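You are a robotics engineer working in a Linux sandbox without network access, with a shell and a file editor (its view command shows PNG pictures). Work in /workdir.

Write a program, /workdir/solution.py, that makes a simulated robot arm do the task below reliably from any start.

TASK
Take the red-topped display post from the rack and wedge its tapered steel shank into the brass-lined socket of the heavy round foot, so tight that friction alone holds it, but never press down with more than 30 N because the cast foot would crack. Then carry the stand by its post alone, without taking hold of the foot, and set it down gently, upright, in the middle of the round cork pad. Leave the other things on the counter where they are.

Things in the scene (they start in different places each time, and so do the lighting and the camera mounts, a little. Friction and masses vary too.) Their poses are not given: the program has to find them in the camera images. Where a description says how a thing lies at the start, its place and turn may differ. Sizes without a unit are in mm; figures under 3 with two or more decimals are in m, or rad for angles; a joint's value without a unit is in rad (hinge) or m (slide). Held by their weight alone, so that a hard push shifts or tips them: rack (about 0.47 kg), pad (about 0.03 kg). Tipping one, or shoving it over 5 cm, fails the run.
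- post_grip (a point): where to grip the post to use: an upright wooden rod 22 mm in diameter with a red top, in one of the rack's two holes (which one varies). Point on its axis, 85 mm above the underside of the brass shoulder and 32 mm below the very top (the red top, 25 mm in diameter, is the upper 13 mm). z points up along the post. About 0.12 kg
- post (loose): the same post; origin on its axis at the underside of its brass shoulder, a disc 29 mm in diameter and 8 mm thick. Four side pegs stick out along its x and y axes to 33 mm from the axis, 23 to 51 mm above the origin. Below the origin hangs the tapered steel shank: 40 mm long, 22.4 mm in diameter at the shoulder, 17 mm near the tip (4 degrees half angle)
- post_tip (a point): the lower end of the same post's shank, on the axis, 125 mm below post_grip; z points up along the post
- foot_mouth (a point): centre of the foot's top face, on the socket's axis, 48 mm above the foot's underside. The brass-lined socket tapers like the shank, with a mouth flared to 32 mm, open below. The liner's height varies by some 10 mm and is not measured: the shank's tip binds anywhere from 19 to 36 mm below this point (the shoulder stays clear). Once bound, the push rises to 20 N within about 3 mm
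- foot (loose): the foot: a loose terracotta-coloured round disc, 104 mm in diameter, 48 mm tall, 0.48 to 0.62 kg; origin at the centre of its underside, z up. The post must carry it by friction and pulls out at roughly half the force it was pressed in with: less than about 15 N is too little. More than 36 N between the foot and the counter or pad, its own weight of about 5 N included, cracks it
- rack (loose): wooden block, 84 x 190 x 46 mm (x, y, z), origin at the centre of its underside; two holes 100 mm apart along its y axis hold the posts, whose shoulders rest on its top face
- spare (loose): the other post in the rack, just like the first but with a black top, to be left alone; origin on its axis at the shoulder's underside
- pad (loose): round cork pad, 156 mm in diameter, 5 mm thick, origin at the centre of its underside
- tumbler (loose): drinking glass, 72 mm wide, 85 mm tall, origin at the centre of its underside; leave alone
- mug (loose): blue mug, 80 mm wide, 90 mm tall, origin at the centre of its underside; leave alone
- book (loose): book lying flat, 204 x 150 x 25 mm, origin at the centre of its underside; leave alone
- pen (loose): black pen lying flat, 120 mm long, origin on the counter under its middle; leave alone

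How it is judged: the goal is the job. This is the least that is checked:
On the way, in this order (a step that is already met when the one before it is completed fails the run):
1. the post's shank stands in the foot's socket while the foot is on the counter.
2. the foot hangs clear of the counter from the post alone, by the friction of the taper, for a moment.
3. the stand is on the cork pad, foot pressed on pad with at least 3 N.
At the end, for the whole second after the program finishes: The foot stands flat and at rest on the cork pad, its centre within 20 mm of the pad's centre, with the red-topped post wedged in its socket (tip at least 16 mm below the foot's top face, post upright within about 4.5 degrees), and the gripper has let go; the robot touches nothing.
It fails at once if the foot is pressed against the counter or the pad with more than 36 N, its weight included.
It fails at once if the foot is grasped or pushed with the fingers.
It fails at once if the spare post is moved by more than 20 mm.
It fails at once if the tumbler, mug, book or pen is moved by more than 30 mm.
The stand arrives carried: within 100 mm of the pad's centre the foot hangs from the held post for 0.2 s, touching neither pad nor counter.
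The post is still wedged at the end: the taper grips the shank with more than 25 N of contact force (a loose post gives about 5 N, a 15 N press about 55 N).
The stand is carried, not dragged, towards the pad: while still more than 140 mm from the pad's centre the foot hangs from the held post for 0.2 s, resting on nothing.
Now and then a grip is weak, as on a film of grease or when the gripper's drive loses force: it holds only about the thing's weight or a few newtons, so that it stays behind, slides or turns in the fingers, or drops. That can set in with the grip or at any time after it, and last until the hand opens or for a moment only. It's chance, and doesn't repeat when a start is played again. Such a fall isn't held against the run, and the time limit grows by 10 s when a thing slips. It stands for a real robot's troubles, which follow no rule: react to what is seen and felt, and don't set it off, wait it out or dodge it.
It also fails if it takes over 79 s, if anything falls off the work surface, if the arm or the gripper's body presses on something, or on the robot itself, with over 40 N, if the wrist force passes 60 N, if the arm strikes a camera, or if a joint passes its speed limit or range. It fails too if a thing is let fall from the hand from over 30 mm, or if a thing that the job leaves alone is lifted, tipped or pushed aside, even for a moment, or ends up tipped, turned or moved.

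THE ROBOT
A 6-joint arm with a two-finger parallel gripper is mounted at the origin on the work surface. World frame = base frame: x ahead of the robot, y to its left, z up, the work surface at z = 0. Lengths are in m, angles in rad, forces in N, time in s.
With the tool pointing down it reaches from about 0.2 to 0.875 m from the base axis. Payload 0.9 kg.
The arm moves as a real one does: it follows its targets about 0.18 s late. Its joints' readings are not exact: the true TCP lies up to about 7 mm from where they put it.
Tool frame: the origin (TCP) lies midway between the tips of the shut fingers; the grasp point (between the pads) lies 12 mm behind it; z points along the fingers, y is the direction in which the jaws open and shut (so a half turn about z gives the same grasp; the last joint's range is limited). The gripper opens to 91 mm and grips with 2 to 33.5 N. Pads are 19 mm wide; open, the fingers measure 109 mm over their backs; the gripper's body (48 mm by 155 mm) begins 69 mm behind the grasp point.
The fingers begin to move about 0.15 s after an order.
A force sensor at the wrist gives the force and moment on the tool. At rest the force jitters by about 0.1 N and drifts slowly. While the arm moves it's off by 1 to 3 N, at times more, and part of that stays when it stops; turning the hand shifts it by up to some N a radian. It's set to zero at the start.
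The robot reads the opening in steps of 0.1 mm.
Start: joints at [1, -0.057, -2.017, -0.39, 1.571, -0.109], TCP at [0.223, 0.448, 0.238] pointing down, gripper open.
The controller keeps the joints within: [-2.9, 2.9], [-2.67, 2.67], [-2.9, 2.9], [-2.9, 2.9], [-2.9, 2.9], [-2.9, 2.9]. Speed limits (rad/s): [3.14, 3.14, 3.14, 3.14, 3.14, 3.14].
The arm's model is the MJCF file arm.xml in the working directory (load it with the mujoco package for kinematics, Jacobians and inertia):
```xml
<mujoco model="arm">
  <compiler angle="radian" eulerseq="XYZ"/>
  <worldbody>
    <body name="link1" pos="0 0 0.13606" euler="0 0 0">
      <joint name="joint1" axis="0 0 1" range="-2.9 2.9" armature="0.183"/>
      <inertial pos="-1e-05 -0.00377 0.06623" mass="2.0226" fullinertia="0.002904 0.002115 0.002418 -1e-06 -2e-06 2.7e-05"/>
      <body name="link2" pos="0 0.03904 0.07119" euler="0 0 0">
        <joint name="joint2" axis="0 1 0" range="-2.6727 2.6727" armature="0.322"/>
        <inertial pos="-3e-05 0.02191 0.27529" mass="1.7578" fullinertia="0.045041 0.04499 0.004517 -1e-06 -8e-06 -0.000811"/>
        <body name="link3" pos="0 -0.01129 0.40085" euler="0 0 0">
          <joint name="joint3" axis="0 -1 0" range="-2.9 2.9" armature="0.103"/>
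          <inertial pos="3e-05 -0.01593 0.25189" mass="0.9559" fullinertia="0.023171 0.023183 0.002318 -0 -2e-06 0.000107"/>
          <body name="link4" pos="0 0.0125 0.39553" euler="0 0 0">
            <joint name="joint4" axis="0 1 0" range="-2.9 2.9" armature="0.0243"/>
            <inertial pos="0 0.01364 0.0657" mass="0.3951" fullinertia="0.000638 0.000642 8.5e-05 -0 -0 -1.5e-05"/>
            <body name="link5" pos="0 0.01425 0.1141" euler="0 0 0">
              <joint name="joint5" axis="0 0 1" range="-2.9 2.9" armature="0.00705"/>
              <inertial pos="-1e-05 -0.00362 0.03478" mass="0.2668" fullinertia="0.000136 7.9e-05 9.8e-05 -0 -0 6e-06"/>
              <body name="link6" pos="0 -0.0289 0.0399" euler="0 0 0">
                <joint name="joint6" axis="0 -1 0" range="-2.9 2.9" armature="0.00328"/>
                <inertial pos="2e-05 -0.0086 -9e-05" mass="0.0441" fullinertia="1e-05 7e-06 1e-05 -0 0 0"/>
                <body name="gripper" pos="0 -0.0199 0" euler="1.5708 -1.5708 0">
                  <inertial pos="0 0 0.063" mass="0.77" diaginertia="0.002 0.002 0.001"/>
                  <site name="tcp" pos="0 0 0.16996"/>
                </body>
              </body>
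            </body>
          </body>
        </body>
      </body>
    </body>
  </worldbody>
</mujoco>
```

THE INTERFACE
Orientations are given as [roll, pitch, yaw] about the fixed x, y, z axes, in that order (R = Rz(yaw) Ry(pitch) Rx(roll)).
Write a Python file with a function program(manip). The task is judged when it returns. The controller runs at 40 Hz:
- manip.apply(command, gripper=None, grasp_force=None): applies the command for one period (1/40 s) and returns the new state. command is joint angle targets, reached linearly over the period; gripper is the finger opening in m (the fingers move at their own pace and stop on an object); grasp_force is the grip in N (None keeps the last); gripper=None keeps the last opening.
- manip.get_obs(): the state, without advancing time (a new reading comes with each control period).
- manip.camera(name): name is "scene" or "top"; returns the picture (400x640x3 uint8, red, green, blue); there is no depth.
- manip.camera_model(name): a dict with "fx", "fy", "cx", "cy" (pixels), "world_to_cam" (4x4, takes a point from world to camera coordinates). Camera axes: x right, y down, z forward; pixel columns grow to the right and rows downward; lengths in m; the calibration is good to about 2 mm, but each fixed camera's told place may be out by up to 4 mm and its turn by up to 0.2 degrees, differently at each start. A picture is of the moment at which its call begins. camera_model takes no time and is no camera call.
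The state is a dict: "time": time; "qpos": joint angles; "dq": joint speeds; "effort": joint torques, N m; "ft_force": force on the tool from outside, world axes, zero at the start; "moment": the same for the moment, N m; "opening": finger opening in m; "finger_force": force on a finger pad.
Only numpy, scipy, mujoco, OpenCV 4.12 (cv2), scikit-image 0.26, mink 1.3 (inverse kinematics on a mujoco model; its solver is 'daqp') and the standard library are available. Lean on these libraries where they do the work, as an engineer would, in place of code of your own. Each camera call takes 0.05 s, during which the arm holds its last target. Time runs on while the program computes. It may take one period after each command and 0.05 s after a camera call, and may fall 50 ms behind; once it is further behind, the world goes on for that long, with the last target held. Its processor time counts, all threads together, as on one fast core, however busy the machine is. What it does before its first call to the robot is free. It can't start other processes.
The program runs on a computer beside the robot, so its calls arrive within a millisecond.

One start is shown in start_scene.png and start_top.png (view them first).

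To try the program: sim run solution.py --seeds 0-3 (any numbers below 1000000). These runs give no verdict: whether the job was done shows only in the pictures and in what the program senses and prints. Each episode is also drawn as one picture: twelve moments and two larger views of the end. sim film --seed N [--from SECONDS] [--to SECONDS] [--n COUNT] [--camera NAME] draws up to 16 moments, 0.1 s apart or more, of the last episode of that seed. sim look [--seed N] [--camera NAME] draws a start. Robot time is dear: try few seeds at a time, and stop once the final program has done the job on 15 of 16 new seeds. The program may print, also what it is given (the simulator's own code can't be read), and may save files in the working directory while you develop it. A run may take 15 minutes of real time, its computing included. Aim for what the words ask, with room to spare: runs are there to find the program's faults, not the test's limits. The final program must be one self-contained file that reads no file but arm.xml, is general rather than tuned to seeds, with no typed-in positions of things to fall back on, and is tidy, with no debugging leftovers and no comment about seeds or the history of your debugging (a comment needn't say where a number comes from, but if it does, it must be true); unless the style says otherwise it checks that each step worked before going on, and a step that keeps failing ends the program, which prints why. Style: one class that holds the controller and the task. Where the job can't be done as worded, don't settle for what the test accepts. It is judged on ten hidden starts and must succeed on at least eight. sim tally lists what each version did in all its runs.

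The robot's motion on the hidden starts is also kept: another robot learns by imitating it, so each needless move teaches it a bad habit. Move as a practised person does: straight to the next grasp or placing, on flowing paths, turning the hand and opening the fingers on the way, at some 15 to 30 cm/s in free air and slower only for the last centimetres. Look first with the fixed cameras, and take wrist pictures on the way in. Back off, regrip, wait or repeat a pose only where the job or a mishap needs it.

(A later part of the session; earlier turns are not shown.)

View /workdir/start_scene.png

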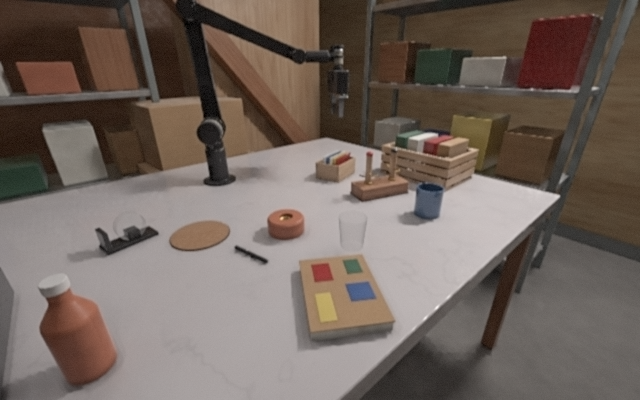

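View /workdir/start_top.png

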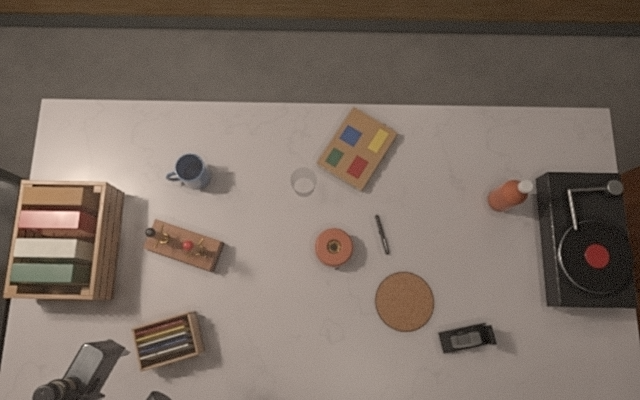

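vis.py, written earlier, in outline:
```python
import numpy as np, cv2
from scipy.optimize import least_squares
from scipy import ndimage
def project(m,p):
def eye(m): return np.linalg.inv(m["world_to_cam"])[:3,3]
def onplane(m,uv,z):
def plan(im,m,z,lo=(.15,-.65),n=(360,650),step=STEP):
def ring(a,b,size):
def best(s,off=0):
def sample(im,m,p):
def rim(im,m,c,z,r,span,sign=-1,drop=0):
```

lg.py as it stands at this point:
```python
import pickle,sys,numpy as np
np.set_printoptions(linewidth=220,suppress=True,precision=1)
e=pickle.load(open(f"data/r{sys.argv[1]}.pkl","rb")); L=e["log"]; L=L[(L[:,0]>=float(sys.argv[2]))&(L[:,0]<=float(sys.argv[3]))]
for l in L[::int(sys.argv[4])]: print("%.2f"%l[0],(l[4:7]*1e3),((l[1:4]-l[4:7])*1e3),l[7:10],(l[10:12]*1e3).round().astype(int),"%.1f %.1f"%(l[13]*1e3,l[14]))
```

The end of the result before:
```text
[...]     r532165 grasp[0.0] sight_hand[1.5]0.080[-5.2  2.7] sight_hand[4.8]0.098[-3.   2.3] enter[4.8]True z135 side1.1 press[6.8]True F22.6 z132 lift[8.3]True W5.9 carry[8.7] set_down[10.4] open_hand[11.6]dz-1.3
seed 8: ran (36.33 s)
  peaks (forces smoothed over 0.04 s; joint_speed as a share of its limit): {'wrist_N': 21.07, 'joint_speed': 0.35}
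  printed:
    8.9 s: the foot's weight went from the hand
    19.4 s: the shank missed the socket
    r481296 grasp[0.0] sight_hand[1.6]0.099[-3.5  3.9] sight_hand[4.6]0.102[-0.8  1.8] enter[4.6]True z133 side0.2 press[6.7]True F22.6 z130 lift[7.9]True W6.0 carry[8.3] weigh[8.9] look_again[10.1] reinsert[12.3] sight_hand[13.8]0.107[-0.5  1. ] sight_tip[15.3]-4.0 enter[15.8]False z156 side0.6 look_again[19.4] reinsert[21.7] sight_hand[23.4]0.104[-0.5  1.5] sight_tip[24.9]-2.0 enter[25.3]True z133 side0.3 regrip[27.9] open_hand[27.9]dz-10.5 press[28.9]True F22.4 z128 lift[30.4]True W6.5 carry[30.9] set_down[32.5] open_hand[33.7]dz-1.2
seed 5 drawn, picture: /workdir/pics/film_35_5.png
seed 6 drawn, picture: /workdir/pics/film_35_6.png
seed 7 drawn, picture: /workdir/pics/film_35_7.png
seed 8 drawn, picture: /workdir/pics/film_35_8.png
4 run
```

```bash
cd /workdir; cat > t5.py <<'E'
import pickle,sys
from vis import *
ims=[]
for k in sys.argv[1:]:
    e=pickle.load(open(f"data/r{k}.pkl","rb")); S=[p for p in e["pics"] if p["name"]=="scene"]
    for p in S[1::2][:2]:
        T=p["T"]; z,u=np.mgrid[.26:-.02:-.0004,-.065:.065:.0004]
        P=np.array([*T[:2,3],0])+u[...,None]*T[:3,0]+z[...,None]*[0,0,1]
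        im=np.dstack([sample(p["im"][...,c].astype(float),e["M"]["scene"],P) for c in (2,1,0)]); ims.append(np.clip(im*1.3,0,255).astype(np.uint8))
cv2.imwrite("z.png",np.hstack(ims))
E
python3 t5.py 472449 481296 574306; python3 lg.py 481296 15.7 17.5 3;python3 lg.py 574306 17.5 23.5 4; sim film --seed 6 --from 9 --to 24 --n 16
```

View /workdir/z.png

View /workdir/pics/film_35_6.png

```text
15.70 [435.6 -15.7 185.9] [ 0.5  0.4 -0.9] [-0.   0.3 -1.5] [-4  2] 24.1 2.0
15.78 [435.9 -14.8 185.4] [ 0.2 -0.5 -0.6] [ 0.1  0.3 -1.6] [-6 -9] 24.1 2.0
15.85 [436.1 -14.  185.1] [-0.1 -1.3 -3. ] [ 0.1  0.1 -1. ] [5 5] 24.1 2.0
15.93 [436.4 -13.4 184.2] [-0.3 -1.9 -5.3] [ 0.1  0.6 -1.2] [0 2] 24.1 2.0
16.00 [436.3 -14.  182.1] [-0.2 -1.3 -6.5] [ 0.1  0.4 -1.5] [-14   0] 24.1 2.0
16.07 [436.1 -14.7 179.3] [-0.  -0.6 -6.9] [-0.1  0.1 -1.2] [-3 -4] 24.1 2.0
16.15 [436.  -15.  176.2] [ 0.  -0.3 -7.1] [-0.2  0.4 -1.5] [-8 -2] 24.1 2.0
16.23 [436.  -15.2 173. ] [ 0.1 -0.2 -7.2] [-0.2  0.2 -1. ] [-15  11] 24.1 2.0
16.30 [436.  -15.2 169.8] [ 0.1 -0.1 -6. ] [-0.5  0.3 -1.3] [ 7 -6] 24.1 2.0
16.38 [435.9 -15.3 167. ] [ 0.1 -0.  -5. ] [-0.2  0.8 -1.2] [-7 -3] 24.1 2.0
16.45 [436.4 -15.4 165.1] [-0.3  0.1 -5. ] [-0.5  0.5  1.6] [-16  35] 24.1 2.0
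16.52 [437.6 -16.  164.7] [-1.6  0.7 -5. ] [-0.2  0.5  3.4] [-39 -11] 24.0 2.0
16.60 [437.7 -17.  163.4] [-1.6  1.7 -3.6] [-0.2 -1.1  3.6] [-178   -1] 23.8 2.0
16.68 [437.5 -16.8 162.5] [-1.4  1.4 -2.2] [-0.1  0.2  4. ] [-41  -3] 23.8 2.0
16.75 [437.1 -16.8 161.8] [-1.1  1.3 -0.9] [-0.2 -0.1  4.1] [-81  -3] 23.8 2.0
16.82 [437.  -16.7 161.7] [-1.   1.2 -0.2] [-0.2  0.3  4.1] [-56  -3] 23.8 2.0
16.90 [436.7 -16.5 161.4] [-0.6  1.   0.8] [-0.3  0.3  3.8] [-62   5] 23.8 2.0
16.98 [436.2 -16.2 161.1] [-0.1  0.6  1.7] [-0.3  0.2  3.8] [-57   0] 23.8 2.0
17.05 [435.7 -15.9 161.1] [0.3 0.4 2.2] [-0.   0.2  3.7] [-53 -20] 23.8 2.0
17.12 [435.2 -15.7 161.2] [0.8 0.1 2.6] [0.1 0.6 2.8] [-72 -40] 23.7 2.0
17.20 [434.8 -15.5 161.3] [ 1.3 -0.1  2.5] [-0.   0.4  1.9] [-65 -56] 23.7 2.0
17.27 [434.6 -15.5 161.4] [ 1.5 -0.3  1.9] [-0.   0.4  1. ] [-69 -73] 23.7 2.0
17.35 [434.7 -15.4 161.4] [ 1.6 -0.4  1. ] [0.1 0.4 0.4] [-61 -81] 23.7 2.0
17.43 [434.7 -15.4 161.5] [ 1.6 -0.4 -0.2] [0.  0.3 0.1] [-58 -69] 23.7 2.0
17.50 [435.1 -15.4 161.6] [ 1.2 -0.4 -1.6] [-0.4  0.3 -0.6] [-10  -2] 23.7 2.0
17.50 [ 549.3 -242.6  176.9] [-0.4 -0.9 -6.9] [-0.4  0.6 -1.1] [ 5 19] 22.8 33.8
17.60 [ 549.2 -242.6  172.8] [-0.3 -0.9 -5.3] [-1.1  0.2 -1.4] [13 38] 22.8 33.8
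17.70 [ 549.2 -242.6  169.6] [-0.4 -0.9 -4.6] [-0.8  0.5 -1.5] [20 32] 22.8 33.8
17.80 [ 549.2 -242.8  166.9] [-0.3 -0.7 -4.3] [-0.7  0.1 -1.1] [ 2 25] 22.8 33.8
17.90 [ 549.1 -243.1  164.4] [-0.2 -0.5 -4.3] [-0.8  0.  -0.7] [ 1 17] 22.8 33.8
18.00 [ 549.  -243.3  161.9] [-0.1 -0.2 -4.1] [-1.3  0.2 -1.3] [ 9 37] 22.8 33.8
18.10 [ 548.8 -243.7  159.5] [ 0.   0.1 -4.2] [-0.8  0.  -1.2] [ 5 25] 22.8 33.8
18.20 [ 548.5 -244.3  157. ] [ 0.4  0.7 -4.3] [-0.9  0.3 -0.8] [-1 17] 22.8 33.8
18.30 [ 548.5 -244.2  154.5] [ 0.3  0.7 -4.3] [-0.9  0.2 -0.7] [-7 24] 22.8 33.8
18.40 [ 548.5 -244.2  152. ] [ 0.3  0.6 -4.2] [-0.7  0.3 -0.7] [ 6 47] 22.8 33.8
18.50 [ 548.5 -244.1  149.5] [ 0.3  0.6 -4.2] [-1.2  0.3 -0.6] [ 5 77] 22.8 33.8
18.60 [ 548.5 -244.2  147. ] [ 0.3  0.7 -4.2] [-1.   0.4 -0.9] [ 23 103] 22.8 33.8
18.70 [ 548.5 -244.6  144.8] [ 0.1  1.  -4.6] [-1.1  0.3  0.2] [ 35 127] 22.8 33.7
18.80 [ 548.9 -245.1  143.2] [-0.3  1.6 -5.4] [-1.4  0.2  1.7] [-16 125] 22.8 33.7
18.90 [ 549.4 -244.6  141.2] [-0.9  1.1 -4.7] [-1.4  0.3  3.1] [ 36 100] 23.7 1.9
19.00 [ 549.7 -244.2  139.8] [-1.3  0.7 -3.3] [-1.6  0.4  4. ] [41 97] 23.7 2.0
19.10 [ 549.3 -243.9  138.5] [-1.  -0.2 -2.1] [-1.3  0.6  3.9] [ 53 105] 23.7 2.0
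19.20 [ 549.2 -243.3  137.5] [-1.4 -2.  -1.5] [-1.3  0.7  3.9] [39 99] 23.7 2.0
19.30 [ 549.2 -243.1  136.8] [-1.3 -2.3 -0.7] [-1.1  0.8  3.9] [31 93] 23.7 2.0
19.40 [ 548.9 -243.6  136.5] [-1.  -1.8 -0.4] [-1.1  0.5  3.9] [26 73] 23.7 2.0
19.50 [ 548.9 -243.7  136.3] [-1.  -1.6 -0.2] [-1.1  0.8  3.9] [41 45] 22.8 33.5
19.60 [ 548.6 -244.4  136.3] [-0.7 -1.  -0.2] [-0.8  0.4  4.1] [35  0] 22.6 33.5
19.70 [ 547.4 -244.6  134.8] [ 0.5 -0.8  1.3] [-0.9  0.4  0.2] [-4 30] 28.6 0.0
19.80 [ 546.3 -245.3  133.7] [ 1.6 -0.   2.3] [-0.7  0.3  0.2] [-8 23] 42.4 0.0
19.90 [ 546.1 -245.7  133.6] [1.8 0.3 2.4] [-0.9  0.3  0.5] [-7 17] 56.1 0.0
20.00 [ 546.  -245.8  133.6] [1.8 0.4 2.4] [-0.9  0.5  0.5] [-2 20] 56.2 0.0
20.10 [ 546.  -245.8  133.5] [1.8 0.4 2.5] [-0.8  0.4  0.5] [-6 19] 43.8 0.0
20.20 [ 546.1 -245.7  133.6] [1.8 0.3 2.4] [-1.4 -0.3  1. ] [-80 116] 29.2 0.3
20.30 [ 546.  -246.3  133.6] [1.9 0.9 2.3] [-0.7 -1.2 -0.1] [-135 -253] 22.2 33.5
20.40 [ 546.1 -246.2  133.6] [1.9 0.7 2. ] [-0.8 -0.4 -0.3] [-135 -242] 22.2 33.5
20.50 [ 546.2 -246.   133.6] [1.9 0.5 1.7] [-1.1 -0.2  0.2] [-109 -172] 22.2 33.5
20.60 [ 546.6 -245.7  133.5] [1.5 0.2 1.6] [-2.  -0.5  3.2] [-108   88] 22.2 33.5
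20.70 [ 547.1 -245.4  133.3] [ 1.  -0.1  1.5] [-3.1 -0.2  6.8] [-80 359] 22.0 33.5
20.80 [ 547.4 -245.3  133.1] [ 0.6 -0.2  1.4] [-3.6 -0.1  9.5] [-26 543] 22.0 33.5
20.90 [ 547.6 -245.4  133. ] [ 0.2 -0.2  1.3] [-3.9  0.  11.4] [ 28 626] 22.0 33.5
21.00 [ 547.5 -245.3  132.6] [ 0.  -0.3  1.4] [-4.3 -0.  13.3] [  1 616] 22.0 33.5
21.10 [ 547.4 -245.1  132.2] [-0.1 -0.5  1.5] [-3.9 -0.4 15.3] [-30 566] 22.0 33.5
21.20 [ 547.4 -245.   131.9] [-0.2 -0.5  1.6] [-4.2 -0.4 16.4] [-32 616] 22.0 33.5
21.30 [ 547.2 -244.9  131.6] [-0.2 -0.7  1.8] [-4.2 -0.2 18.7] [-61 532] 22.0 33.5
21.40 [ 547.1 -244.9  131.5] [-0.4 -0.7  1.7] [-4.1 -0.3 19.2] [-46 547] 22.0 33.5
21.50 [ 547.1 -245.1  131.4] [-0.6 -0.5  1.6] [-4.3 -0.2 20.1] [-23 526] 22.0 33.5
21.60 [ 546.9 -245.1  131.2] [-0.5 -0.5  1.8] [-3.9 -0.4 20.8] [-41 417] 22.0 33.5
21.70 [ 546.6 -245.1  131.1] [-0.4 -0.5  0. ] [-3.5 -0.1 21. ] [-51 300] 22.0 33.5
21.80 [ 546.9 -245.4  131.2] [-0.6 -0.2 -0. ] [-4.1  0.2 19.8] [ 59 573] 22.0 33.5
21.90 [ 546.5 -245.4  131.4] [-0.2 -0.2  2.3] [-2.9 -0.3 12.6] [-86 157] 22.0 33.5
22.00 [ 546.1 -245.3  131.7] [ 0.2 -0.4  7. ] [-1.2 -0.2  2.3] [-209 -174] 22.2 33.5
22.10 [ 545.  -243.9  132.2] [ 1.3 -1.7 11.4] [-0.6  0.1 -2.8] [-170 -325] 22.2 33.5
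22.20 [ 543.7 -242.2  134. ] [ 2.6 -3.4 14.7] [-1.8  1.  -4.4] [119 122] 22.2 33.5
22.30 [ 544.9 -242.9  141.2] [ 1.4 -2.8 11.4] [-2.9  1.9 -1.3] [249 488] 22.0 33.5
22.40 [ 546.7 -243.2  148.1] [-0.4 -2.4  4.4] [-2.3  1.1 -1.3] [208 411] 22.0 33.5
22.50 [ 547.  -243.6  150.9] [-0.6 -2.   1.6] [-2.2  1.1 -1.4] [257 376] 22.0 33.5
22.60 [ 546.8 -244.2  151.9] [-0.5 -1.5  0.7] [-2.1  1.4 -1.6] [305 324] 22.0 33.5
22.70 [ 546.6 -244.7  152.2] [-0.3 -1.   0.6] [-2.   1.8 -1.8] [311 320] 22.0 33.5
22.80 [ 546.4 -245.   152.6] [-0.1 -0.6  4.4] [-1.8  1.7 -1.7] [312 276] 22.0 33.5
22.90 [ 546.4 -245.3  155. ] [-0.1 -0.3  7. ] [-1.6  1.6 -1.5] [285 229] 22.0 33.5
23.00 [ 546.7 -246.3  159.7] [-0.3  0.7  7.2] [-0.7  0.8 -0.6] [-9 12] 22.0 33.5
23.10 [ 546.1 -247.6  164.5] [0.2 1.9 7.2] [-1.   0.2 -1.2] [14 28] 22.0 33.5
23.20 [ 545.9 -247.8  168.9] [0.4 2.1 3.7] [-1.1 -0.1 -0.8] [-35  37] 22.0 33.5
23.30 [ 545.8 -247.9  171.5] [0.5 2.2 1.1] [-1.2  0.2 -1. ] [-7 40] 22.0 33.5
23.40 [ 545.5 -247.7  172.2] [0.8 2.1 0.4] [-1.2  0.  -1. ] [-18  31] 22.0 33.5
23.50 [ 545.6 -247.2  172.4] [0.7 1.5 1.1] [-1.3  0.2 -1.2] [-9 28] 22.0 33.5
picture: /workdir/pics/part_2_6.png
```

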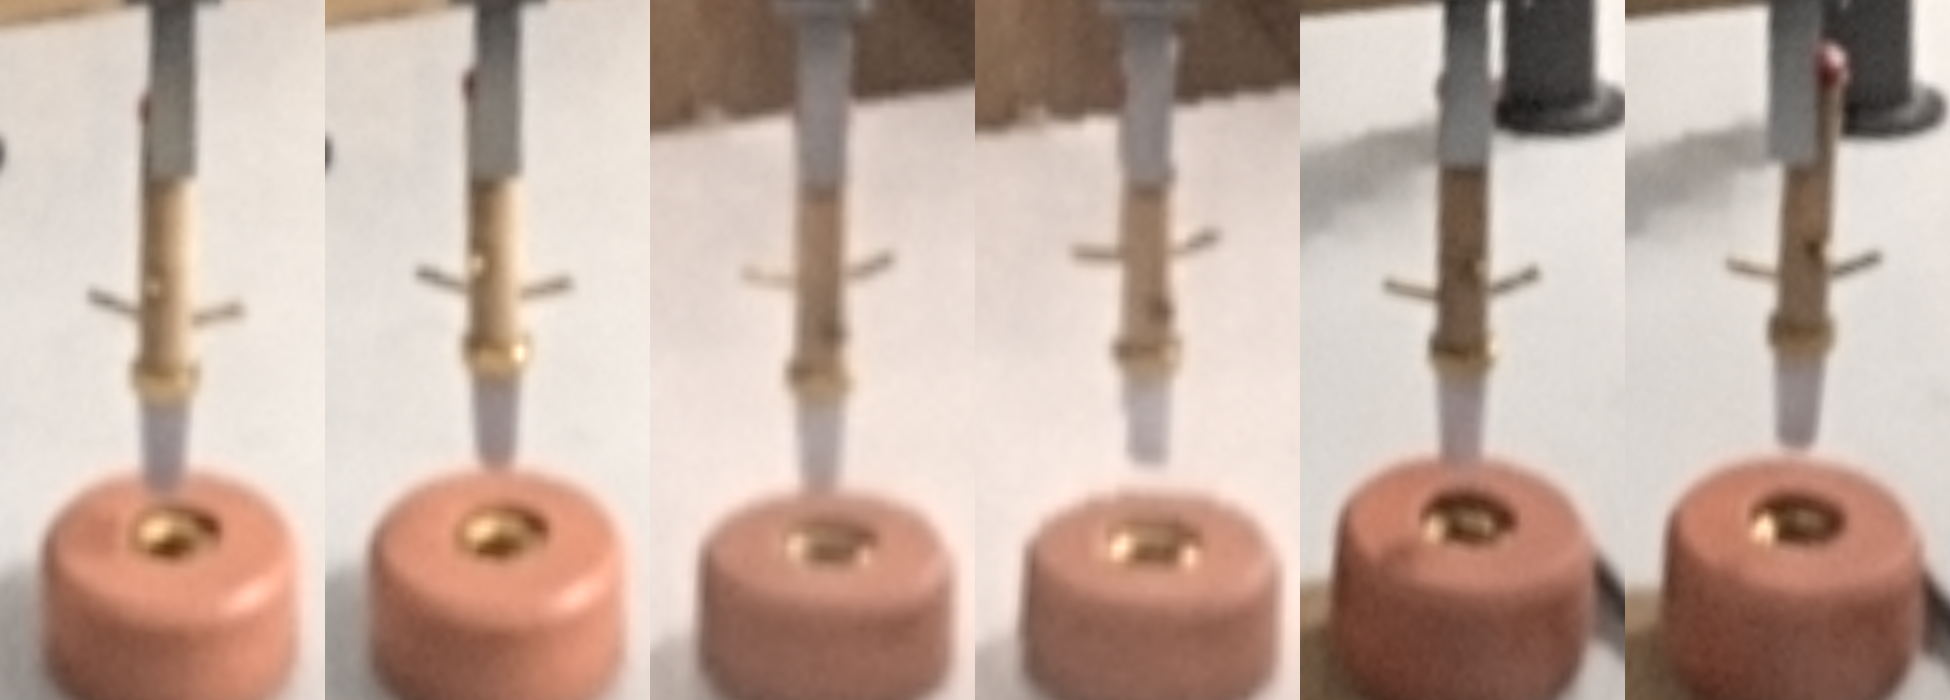

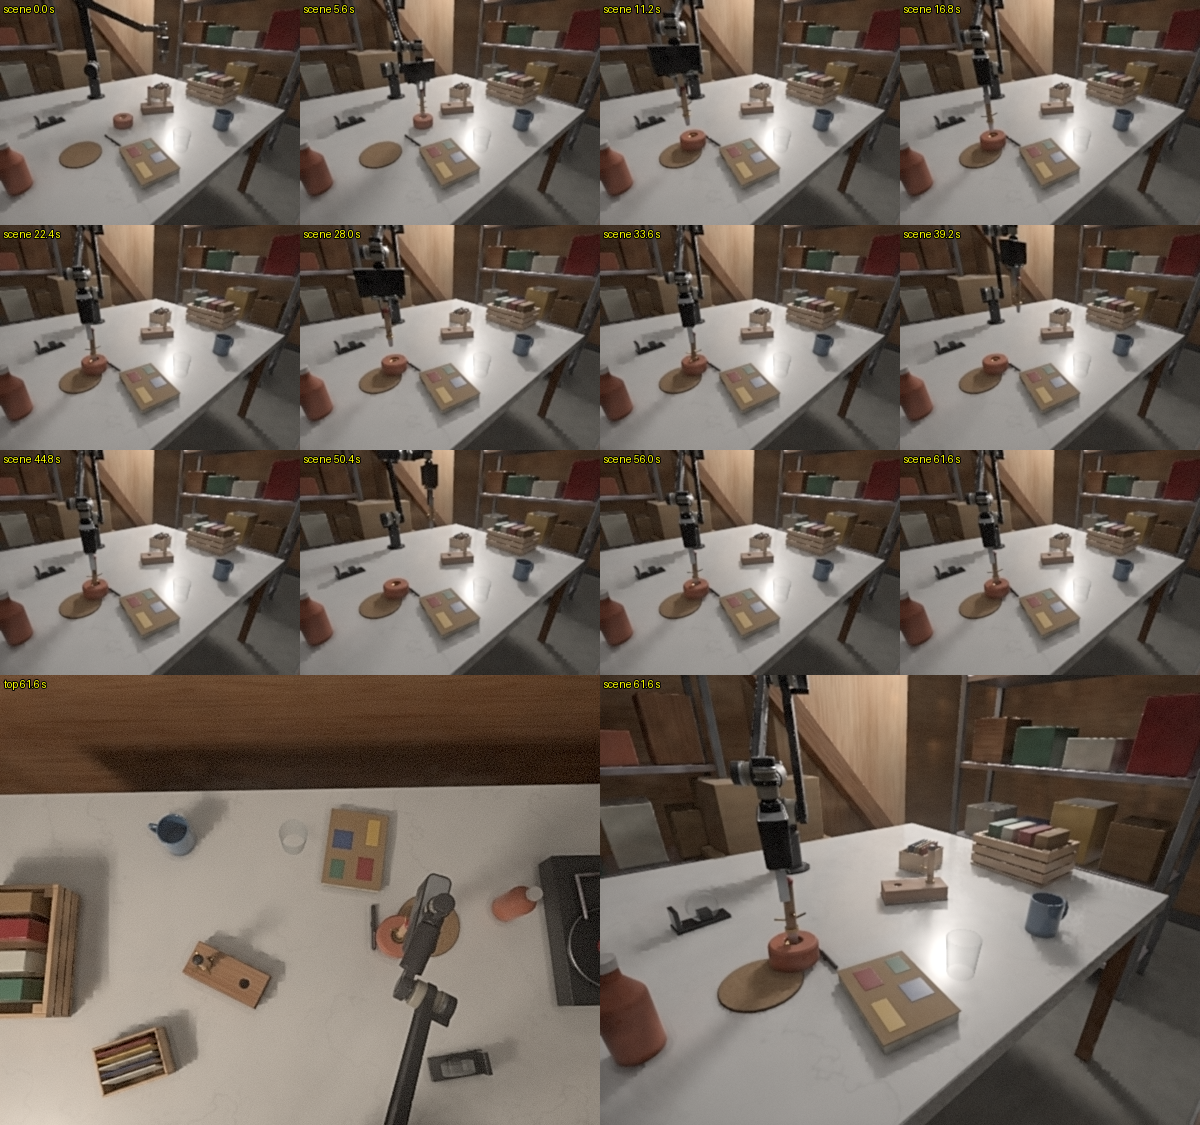

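```bash
cd /workdir; cat solution.py devtail.py > dev.py; cat >> dev.py <<'E'
_ins=StandBuilder.insert
def ins(b):
    key=round(-b.pad[1]*100); dx,dy={45:(5,0),31:(0,5),17:(-5,0),30:(0,-5)}[key]
    x=b.along_pads()[:2]; b.foot=b.foot+1e-3*(dx*x+dy*np.array([-x[1],x[0]])); b.mishaps=9
    return _ins(b)
StandBuilder.insert=ins
StandBuilder.carry=lambda b:None
E
sim run dev.py --seeds 5-8; for k in 472449 574306 532165 481296; do echo $k; python3 lg.py $k 5.3 7.4 4; done
```

View /workdir/pics/part_1_5.png

```text
seed 5: ran (9.55 s)
  peaks (forces smoothed over 0.04 s; joint_speed as a share of its limit): {'wrist_N': 21.3, 'joint_speed': 0.17}
  printed:
    r472449 grasp[0.0] sight_hand[2.0]0.108[-0.8  3.4] sight_hand[4.5]0.100[-0.8  3.9] enter[4.5]True z132 side0.7 press[6.6]True F22.7 z128 lift[7.8]True W6.7 carry[8.2]
seed 6: ran (8.67 s)
  peaks (forces smoothed over 0.04 s; joint_speed as a share of its limit): {'wrist_N': 21.45, 'joint_speed': 0.2}
  printed:
    Stopped the foot did not lift, after 4 remedies
    r574306 grasp[0.0] sight_hand[1.8]0.092[-1.5  3.3] sight_hand[4.3]0.090[0.2 3. ] enter[4.3]True z153 side0.2 press[5.5]True F22.6 z152 lift[6.7]False W-0.2
seed 7: ran (9.85 s)
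  peaks (forces smoothed over 0.04 s; joint_speed as a share of its limit): {'wrist_N': 6.25, 'joint_speed': 0.2}
  printed:
    Stopped the shank missed the socket, after 4 remedies
    r532165 grasp[0.0] sight_hand[1.5]0.080[-5.2  2.7] sight_hand[4.8]0.098[-3.   2.3] enter[4.8]False z157 side1.1
seed 8: ran (9.65 s)
  peaks (forces smoothed over 0.04 s; joint_speed as a share of its limit): {'wrist_N': 6.96, 'joint_speed': 0.18}
  printed:
    Stopped the shank missed the socket, after 4 remedies
    r481296 grasp[0.0] sight_hand[1.6]0.099[-3.5  3.9] sight_hand[4.6]0.102[-0.8  1.8] enter[4.6]False z157 side0.4
seed 5 drawn, picture: /workdir/pics/film_39_5.png
seed 6 drawn, picture: /workdir/pics/film_39_6.png
seed 7 drawn, picture: /workdir/pics/film_39_7.png
seed 8 drawn, picture: /workdir/pics/film_39_8.png
4 run
472449
5.30 [642.1  45.7 162.7] [ 0.1 -0.1 -4.2] [ 3.5 -0.7 -1.5] [ -35 -204] 22.6 33.5
5.40 [642.2  45.7 160.3] [-0.  -0.1 -4.2] [ 3.5 -0.5 -1.5] [ -41 -209] 22.6 33.5
5.50 [642.2  45.7 157.9] [-0.  -0.  -4.3] [ 3.4 -0.8 -1.3] [ -67 -218] 22.6 33.5
5.60 [642.3  45.6 155.4] [ 0.  -0.  -4.3] [ 3.7 -0.9 -1.4] [ -73 -207] 22.6 33.5
5.70 [642.3  45.9 152.9] [-0.  -0.4 -4.3] [ 3.5 -0.9 -1.1] [ -56 -193] 22.6 33.5
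5.80 [642.2  46.2 150.3] [ 0.  -0.6 -4.2] [ 3.  -1.  -0.8] [ -62 -144] 22.6 33.5
5.90 [642.2  46.4 147.8] [-0.  -0.8 -4.2] [ 3.  -0.6 -0.9] [ -32 -151] 22.6 33.5
6.00 [642.2  46.4 145.3] [-0.  -0.9 -4.2] [ 3.2 -0.5 -0.9] [ -13 -148] 22.6 33.5
6.10 [642.1  46.5 142.8] [-0.  -0.9 -4.2] [ 3.  -0.5 -1.1] [ -32 -144] 22.6 33.5
6.20 [642.1  46.5 140.3] [-0.  -1.  -4.2] [ 2.8 -0.8 -1.1] [ -37 -133] 22.6 33.5
6.30 [642.   46.6 137.8] [-0.  -1.1 -4.2] [ 2.7 -0.6 -1.2] [ -49 -137] 22.6 33.5
6.40 [642.1  46.6 135.5] [-0.2 -1.1 -4.4] [ 2.9 -0.3 -0.7] [  -9 -121] 22.6 33.5
6.50 [642.4  46.4 133.6] [-0.6 -0.8 -5. ] [ 3.4 -0.1  0.6] [  81 -108] 22.6 33.5
6.60 [642.9  46.3 132. ] [-1.2 -0.6 -5.4] [ 2.5 -0.1  2.7] [111 -20] 22.6 33.5
6.70 [643.4  46.2 131. ] [-1.7 -0.5 -4.7] [ 2.1 -0.2  6.6] [128  72] 22.6 33.5
6.80 [643.4  46.1 130.5] [-1.8 -0.3 -4.4] [ 1.7 -0.4  8.8] [139 126] 22.6 33.5
6.90 [643.  46. 130.] [-1.5 -0.2 -4.1] [ 1.4 -0.3 10.5] [140 176] 22.6 33.5
7.00 [642.5  46.  129.5] [-1.1 -0.  -3.9] [ 1.4 -0.2 12.5] [148 171] 22.6 33.5
7.10 [641.9  45.9 129. ] [-0.7  0.1 -3.7] [ 1.1 -0.5 14.6] [118 185] 22.6 33.5
7.20 [641.7  45.8 128.8] [-0.6  0.2 -3.7] [ 1.  -0.5 17.1] [107 190] 22.6 33.5
7.30 [641.4  45.8 128.6] [-0.5  0.3 -3.7] [ 1.3 -0.7 18.2] [ 85 157] 22.6 33.5
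7.40 [641.3  45.8 128.6] [-0.5  0.3 -3.8] [ 1.4 -0.8 18.2] [ 83 142] 22.6 33.5
574306
5.30 [478.1 -53.6 158.1] [-0.1 -0.5 -4.3] [ 2.9 -3.9 -1.2] [-127  -77] 22.6 33.5
5.40 [478.1 -53.6 155.5] [-0.1 -0.5 -4.3] [ 2.9 -3.9 -0.9] [-128  -70] 22.6 33.5
5.50 [478.1 -53.6 153. ] [-0.1 -0.5 -4.3] [ 3.1 -4.  -0.6] [-136  -69] 22.6 33.5
5.60 [479.8 -53.5 152.6] [-1.8 -0.5 -5.2] [ 3.  -4.3  4.7] [-121  -46] 22.6 33.5
5.70 [480.9 -53.6 152.4] [-3.  -0.5 -5.3] [ 3.1 -3.9  8.4] [-111  -41] 22.6 33.5
5.80 [481.2 -53.9 152.3] [-3.2 -0.1 -5.4] [ 2.9 -3.9 11. ] [-37 -30] 22.6 33.5
5.90 [481.2 -53.9 152.2] [-3.3 -0.1 -5.6] [ 3.  -3.8 12.3] [-16 -43] 22.6 33.5
6.00 [480.9 -53.7 152.1] [-3.  -0.2 -5.7] [ 3.1 -3.8 16.3] [-39 -63] 22.6 33.5
6.10 [480.6 -53.8 152. ] [-2.7 -0.1 -5.9] [ 3.  -3.8 16.8] [-40 -64] 22.6 33.5
6.20 [480.  -53.9 152. ] [-2.1  0.  -6. ] [ 3.3 -3.8 18.6] [-36 -88] 22.6 33.5
6.30 [478.7 -54.  152. ] [-0.8  0.1 -6.2] [ 3.1 -3.8 18.3] [-35 -81] 22.6 33.5
6.40 [478.  -54.2 151.9] [-0.1  0.4 -6.3] [ 2.9 -3.9 19.8] [-12 -74] 22.6 33.5
6.50 [477.7 -54.3 151.9] [ 0.2  0.5 -6.3] [ 2.9 -4.  21. ] [ -5 -78] 22.6 33.5
6.60 [477.1 -54.3 151.9] [ 0.8  0.5 -0. ] [ 3.1 -4.4 19.6] [-61 -82] 22.6 33.5
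6.70 [476.9 -54.2 152.1] [ 1.   0.4 -0.2] [ 5.  -4.4 13.4] [ -90 -240] 22.6 33.5
6.80 [476.8 -54.  152.3] [1.1 0.2 3.3] [ 3.5 -4.2  8.4] [-111 -132] 22.6 33.5
6.90 [476.6 -53.9 152.7] [1.3 0.2 7.9] [ 3.3 -4.2  1.3] [-127 -139] 22.6 33.5
7.00 [475.1 -53.8 153.9] [ 2.8  0.1 11.7] [ 2.4 -4.  -1.6] [-129  -61] 22.6 33.5
7.10 [475.8 -54.4 159.2] [ 2.1  0.6 10.2] [ 2.7 -4.1 -1. ] [-158  -88] 22.6 33.5
7.20 [477.  -54.4 164.7] [0.9 0.6 4.7] [ 3.2 -4.3 -0.8] [-138  -95] 22.6 33.5
7.30 [477.4 -54.2 167.4] [0.5 0.4 2. ] [ 3.  -3.8 -0.5] [-120  -84] 22.6 33.5
532165
5.30 [467.  109.8 174.3] [-1.6 -0.8 -7.4] [-0.1 -2.2 -1.3] [-47   7] 23.1 16.4
5.40 [466.1 109.4 170. ] [-0.7 -0.4 -6.2] [ 0.5 -1.9 -1.4] [-47 -13] 23.1 16.4
5.50 [465.6 109.2 166.2] [-0.2 -0.2 -5. ] [ 0.1 -1.6 -1.3] [-55   7] 23.1 16.4
5.60 [465.5 109.1 163.3] [-0.1 -0.1 -4.5] [ 0.1 -1.8 -1.5] [-44   1] 23.1 16.4
5.70 [465.5 109.  160.6] [-0.1 -0.1 -4.4] [ 0.7 -2.  -1.3] [-42 -16] 23.1 16.4
5.80 [465.9 109.1 158.5] [-0.4 -0.1 -4.6] [ 0.2 -1.7  1.3] [-40  -7] 23.1 16.4
5.90 [466.5 110.1 157.2] [-1.1 -1.1 -4.1] [ 0.5 -1.6  1.9] [-38 -37] 23.1 16.4
6.00 [467.3 110.3 156.9] [-1.9 -1.2 -3.3] [ 0.2 -1.9  5.9] [-51  69] 22.6 33.5
6.10 [467.5 110.6 156.9] [-2.1 -1.6 -1.3] [-0.  -2.   6.5] [-66  94] 22.6 33.5
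6.20 [467.2 110.5 156.9] [-1.9 -1.5  0.9] [ 0.5 -1.5  6. ] [-49 -38] 22.6 33.5
6.30 [466.1 110.  157. ] [-0.7 -1.   2.3] [ 0.8 -1.7  3.7] [ -13 -236] 22.6 33.5
6.40 [464.9 109.6 157.1] [ 0.7 -0.6  2.5] [ 1.  -1.6  1.9] [  -3 -245] 22.6 33.5
6.50 [464.3 110.2 157.2] [ 1.6 -1.1  1.7] [ 1.  -1.7  1. ] [  47 -180] 22.6 33.5
6.60 [464.3 110.1 157.2] [ 1.7 -0.9  0.3] [ 0.7 -1.5  0.6] [  96 -115] 22.6 33.5
6.70 [464.6 109.8 157.2] [ 1.6 -0.5 -1.2] [ 0.7 -1.4  0.1] [ 75 -83] 22.6 33.5
6.80 [465.6 109.7 157.1] [ 0.7 -0.2 -2.6] [ 0.1 -1.7  1.9] [41 69] 22.6 33.5
6.90 [466.7 109.9 157. ] [-0.6 -0.2 -2.7] [ 0.1 -1.   4. ] [156 130] 22.6 33.5
7.00 [467.4 110.  156.9] [-1.4 -0.1 -1.6] [-0.1 -1.1  5.4] [218 150] 22.6 33.5
7.10 [467.4 110.  156.9] [-1.6  0.2  0. ] [-0.1 -1.   4.9] [213 152] 22.6 33.5
7.20 [467.1 109.9 156.9] [-1.4  0.5  1.4] [ 0.2 -1.   4.8] [204  38] 22.6 33.5
7.30 [466.2 109.7 157. ] [-0.5  1.   2.3] [ 0.8 -1.3  3.1] [102 -89] 22.6 33.5
7.40 [465.3 109.6 157.1] [0.5 1.2 1.9] [ 1.  -1.5  1. ] [  12 -213] 22.6 33.5
481296
5.30 [436.2  29.5 166.3] [-0.  -0.2 -5. ] [-2.7  3.9 -1.5] [ 0 -6] 22.6 33.5
5.40 [436.3  29.3 163.3] [-0.  -0.1 -4.5] [-2.9  3.8 -1.4] [-5 -4] 22.6 33.5
5.50 [436.3  29.3 160.6] [-0.  -0.  -4.3] [-2.6  4.2 -1.2] [ 1 12] 22.6 33.5
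5.60 [436.3  29.3 158.1] [-0.  -0.  -4.3] [-2.6  4.1 -1.3] [-5  5] 22.6 33.5
5.70 [437.2  29.6 156.6] [-0.9 -0.4 -5.1] [-2.7  4.1  1.8] [-13  15] 22.6 33.5
5.80 [438.8  30.4 156.4] [-2.6 -1.1 -4.6] [-2.7  4.5  6.4] [-2 64] 22.6 33.5
5.90 [439.3  31.  156.4] [-3.2 -1.7 -2.3] [-3.   4.3  6.7] [ 0 64] 22.6 33.5
6.00 [439.   30.8 156.4] [-2.9 -1.5  0.2] [-2.9  4.1  6.7] [-7 55] 22.6 33.5
6.10 [437.6  30.2 156.5] [-1.5 -0.9  2.1] [-2.9  3.8  4.3] [-9 43] 22.6 33.5
6.20 [436.   29.8 156.6] [-0.  -0.6  2.4] [-2.4  3.9  1.7] [-89 -52] 22.6 33.5
6.30 [435.2  28.7 156.7] [0.9 0.5 1.4] [-2.5  3.4  0.6] [-68 -15] 22.6 33.5
6.40 [435.1  28.8 156.7] [ 1.   0.4 -0.1] [-2.4  4.2  0.2] [-20 -52] 22.6 33.5
6.50 [435.4  28.8 156.7] [ 0.8  0.3 -1.9] [-2.4  4.  -0.8] [-5 -6] 22.6 33.5
6.60 [436.5  29.2 156.7] [-0.4 -0.1 -4. ] [-2.8  4.   0.4] [-5 31] 22.6 33.5
6.70 [438.   29.9 156.5] [-1.9 -0.7 -4.8] [-2.8  4.2  3.8] [10 57] 22.6 33.5
6.80 [438.9  30.6 156.4] [-2.8 -1.4 -3.3] [-2.9  4.4  6.3] [-18  59] 22.6 33.5
6.90 [438.9  30.6 156.4] [-3.  -1.4 -1.1] [-2.8  4.1  6.3] [ 4 70] 22.6 33.5
7.00 [438.1  30.4 156.4] [-2.2 -1.2  1. ] [-2.7  4.4  5.7] [-11  51] 22.6 33.5
7.10 [436.7  29.8 156.5] [-0.8 -0.6  2.1] [-2.8  4.7  3.1] [-10  15] 22.6 33.5
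7.20 [435.4  29.4 156.6] [ 0.4 -0.2  2. ] [-2.7  3.9  1.3] [-58 -44] 22.6 33.5
7.30 [435.   29.  156.6] [1.  0.2 0.8] [-2.4  4.   0.2] [-23 -48] 22.6 33.5
7.40 [435.   28.6 156.7] [ 1.   0.5 -0.8] [-2.8  3.7  0.6] [ -3 -15] 22.6 33.5
```

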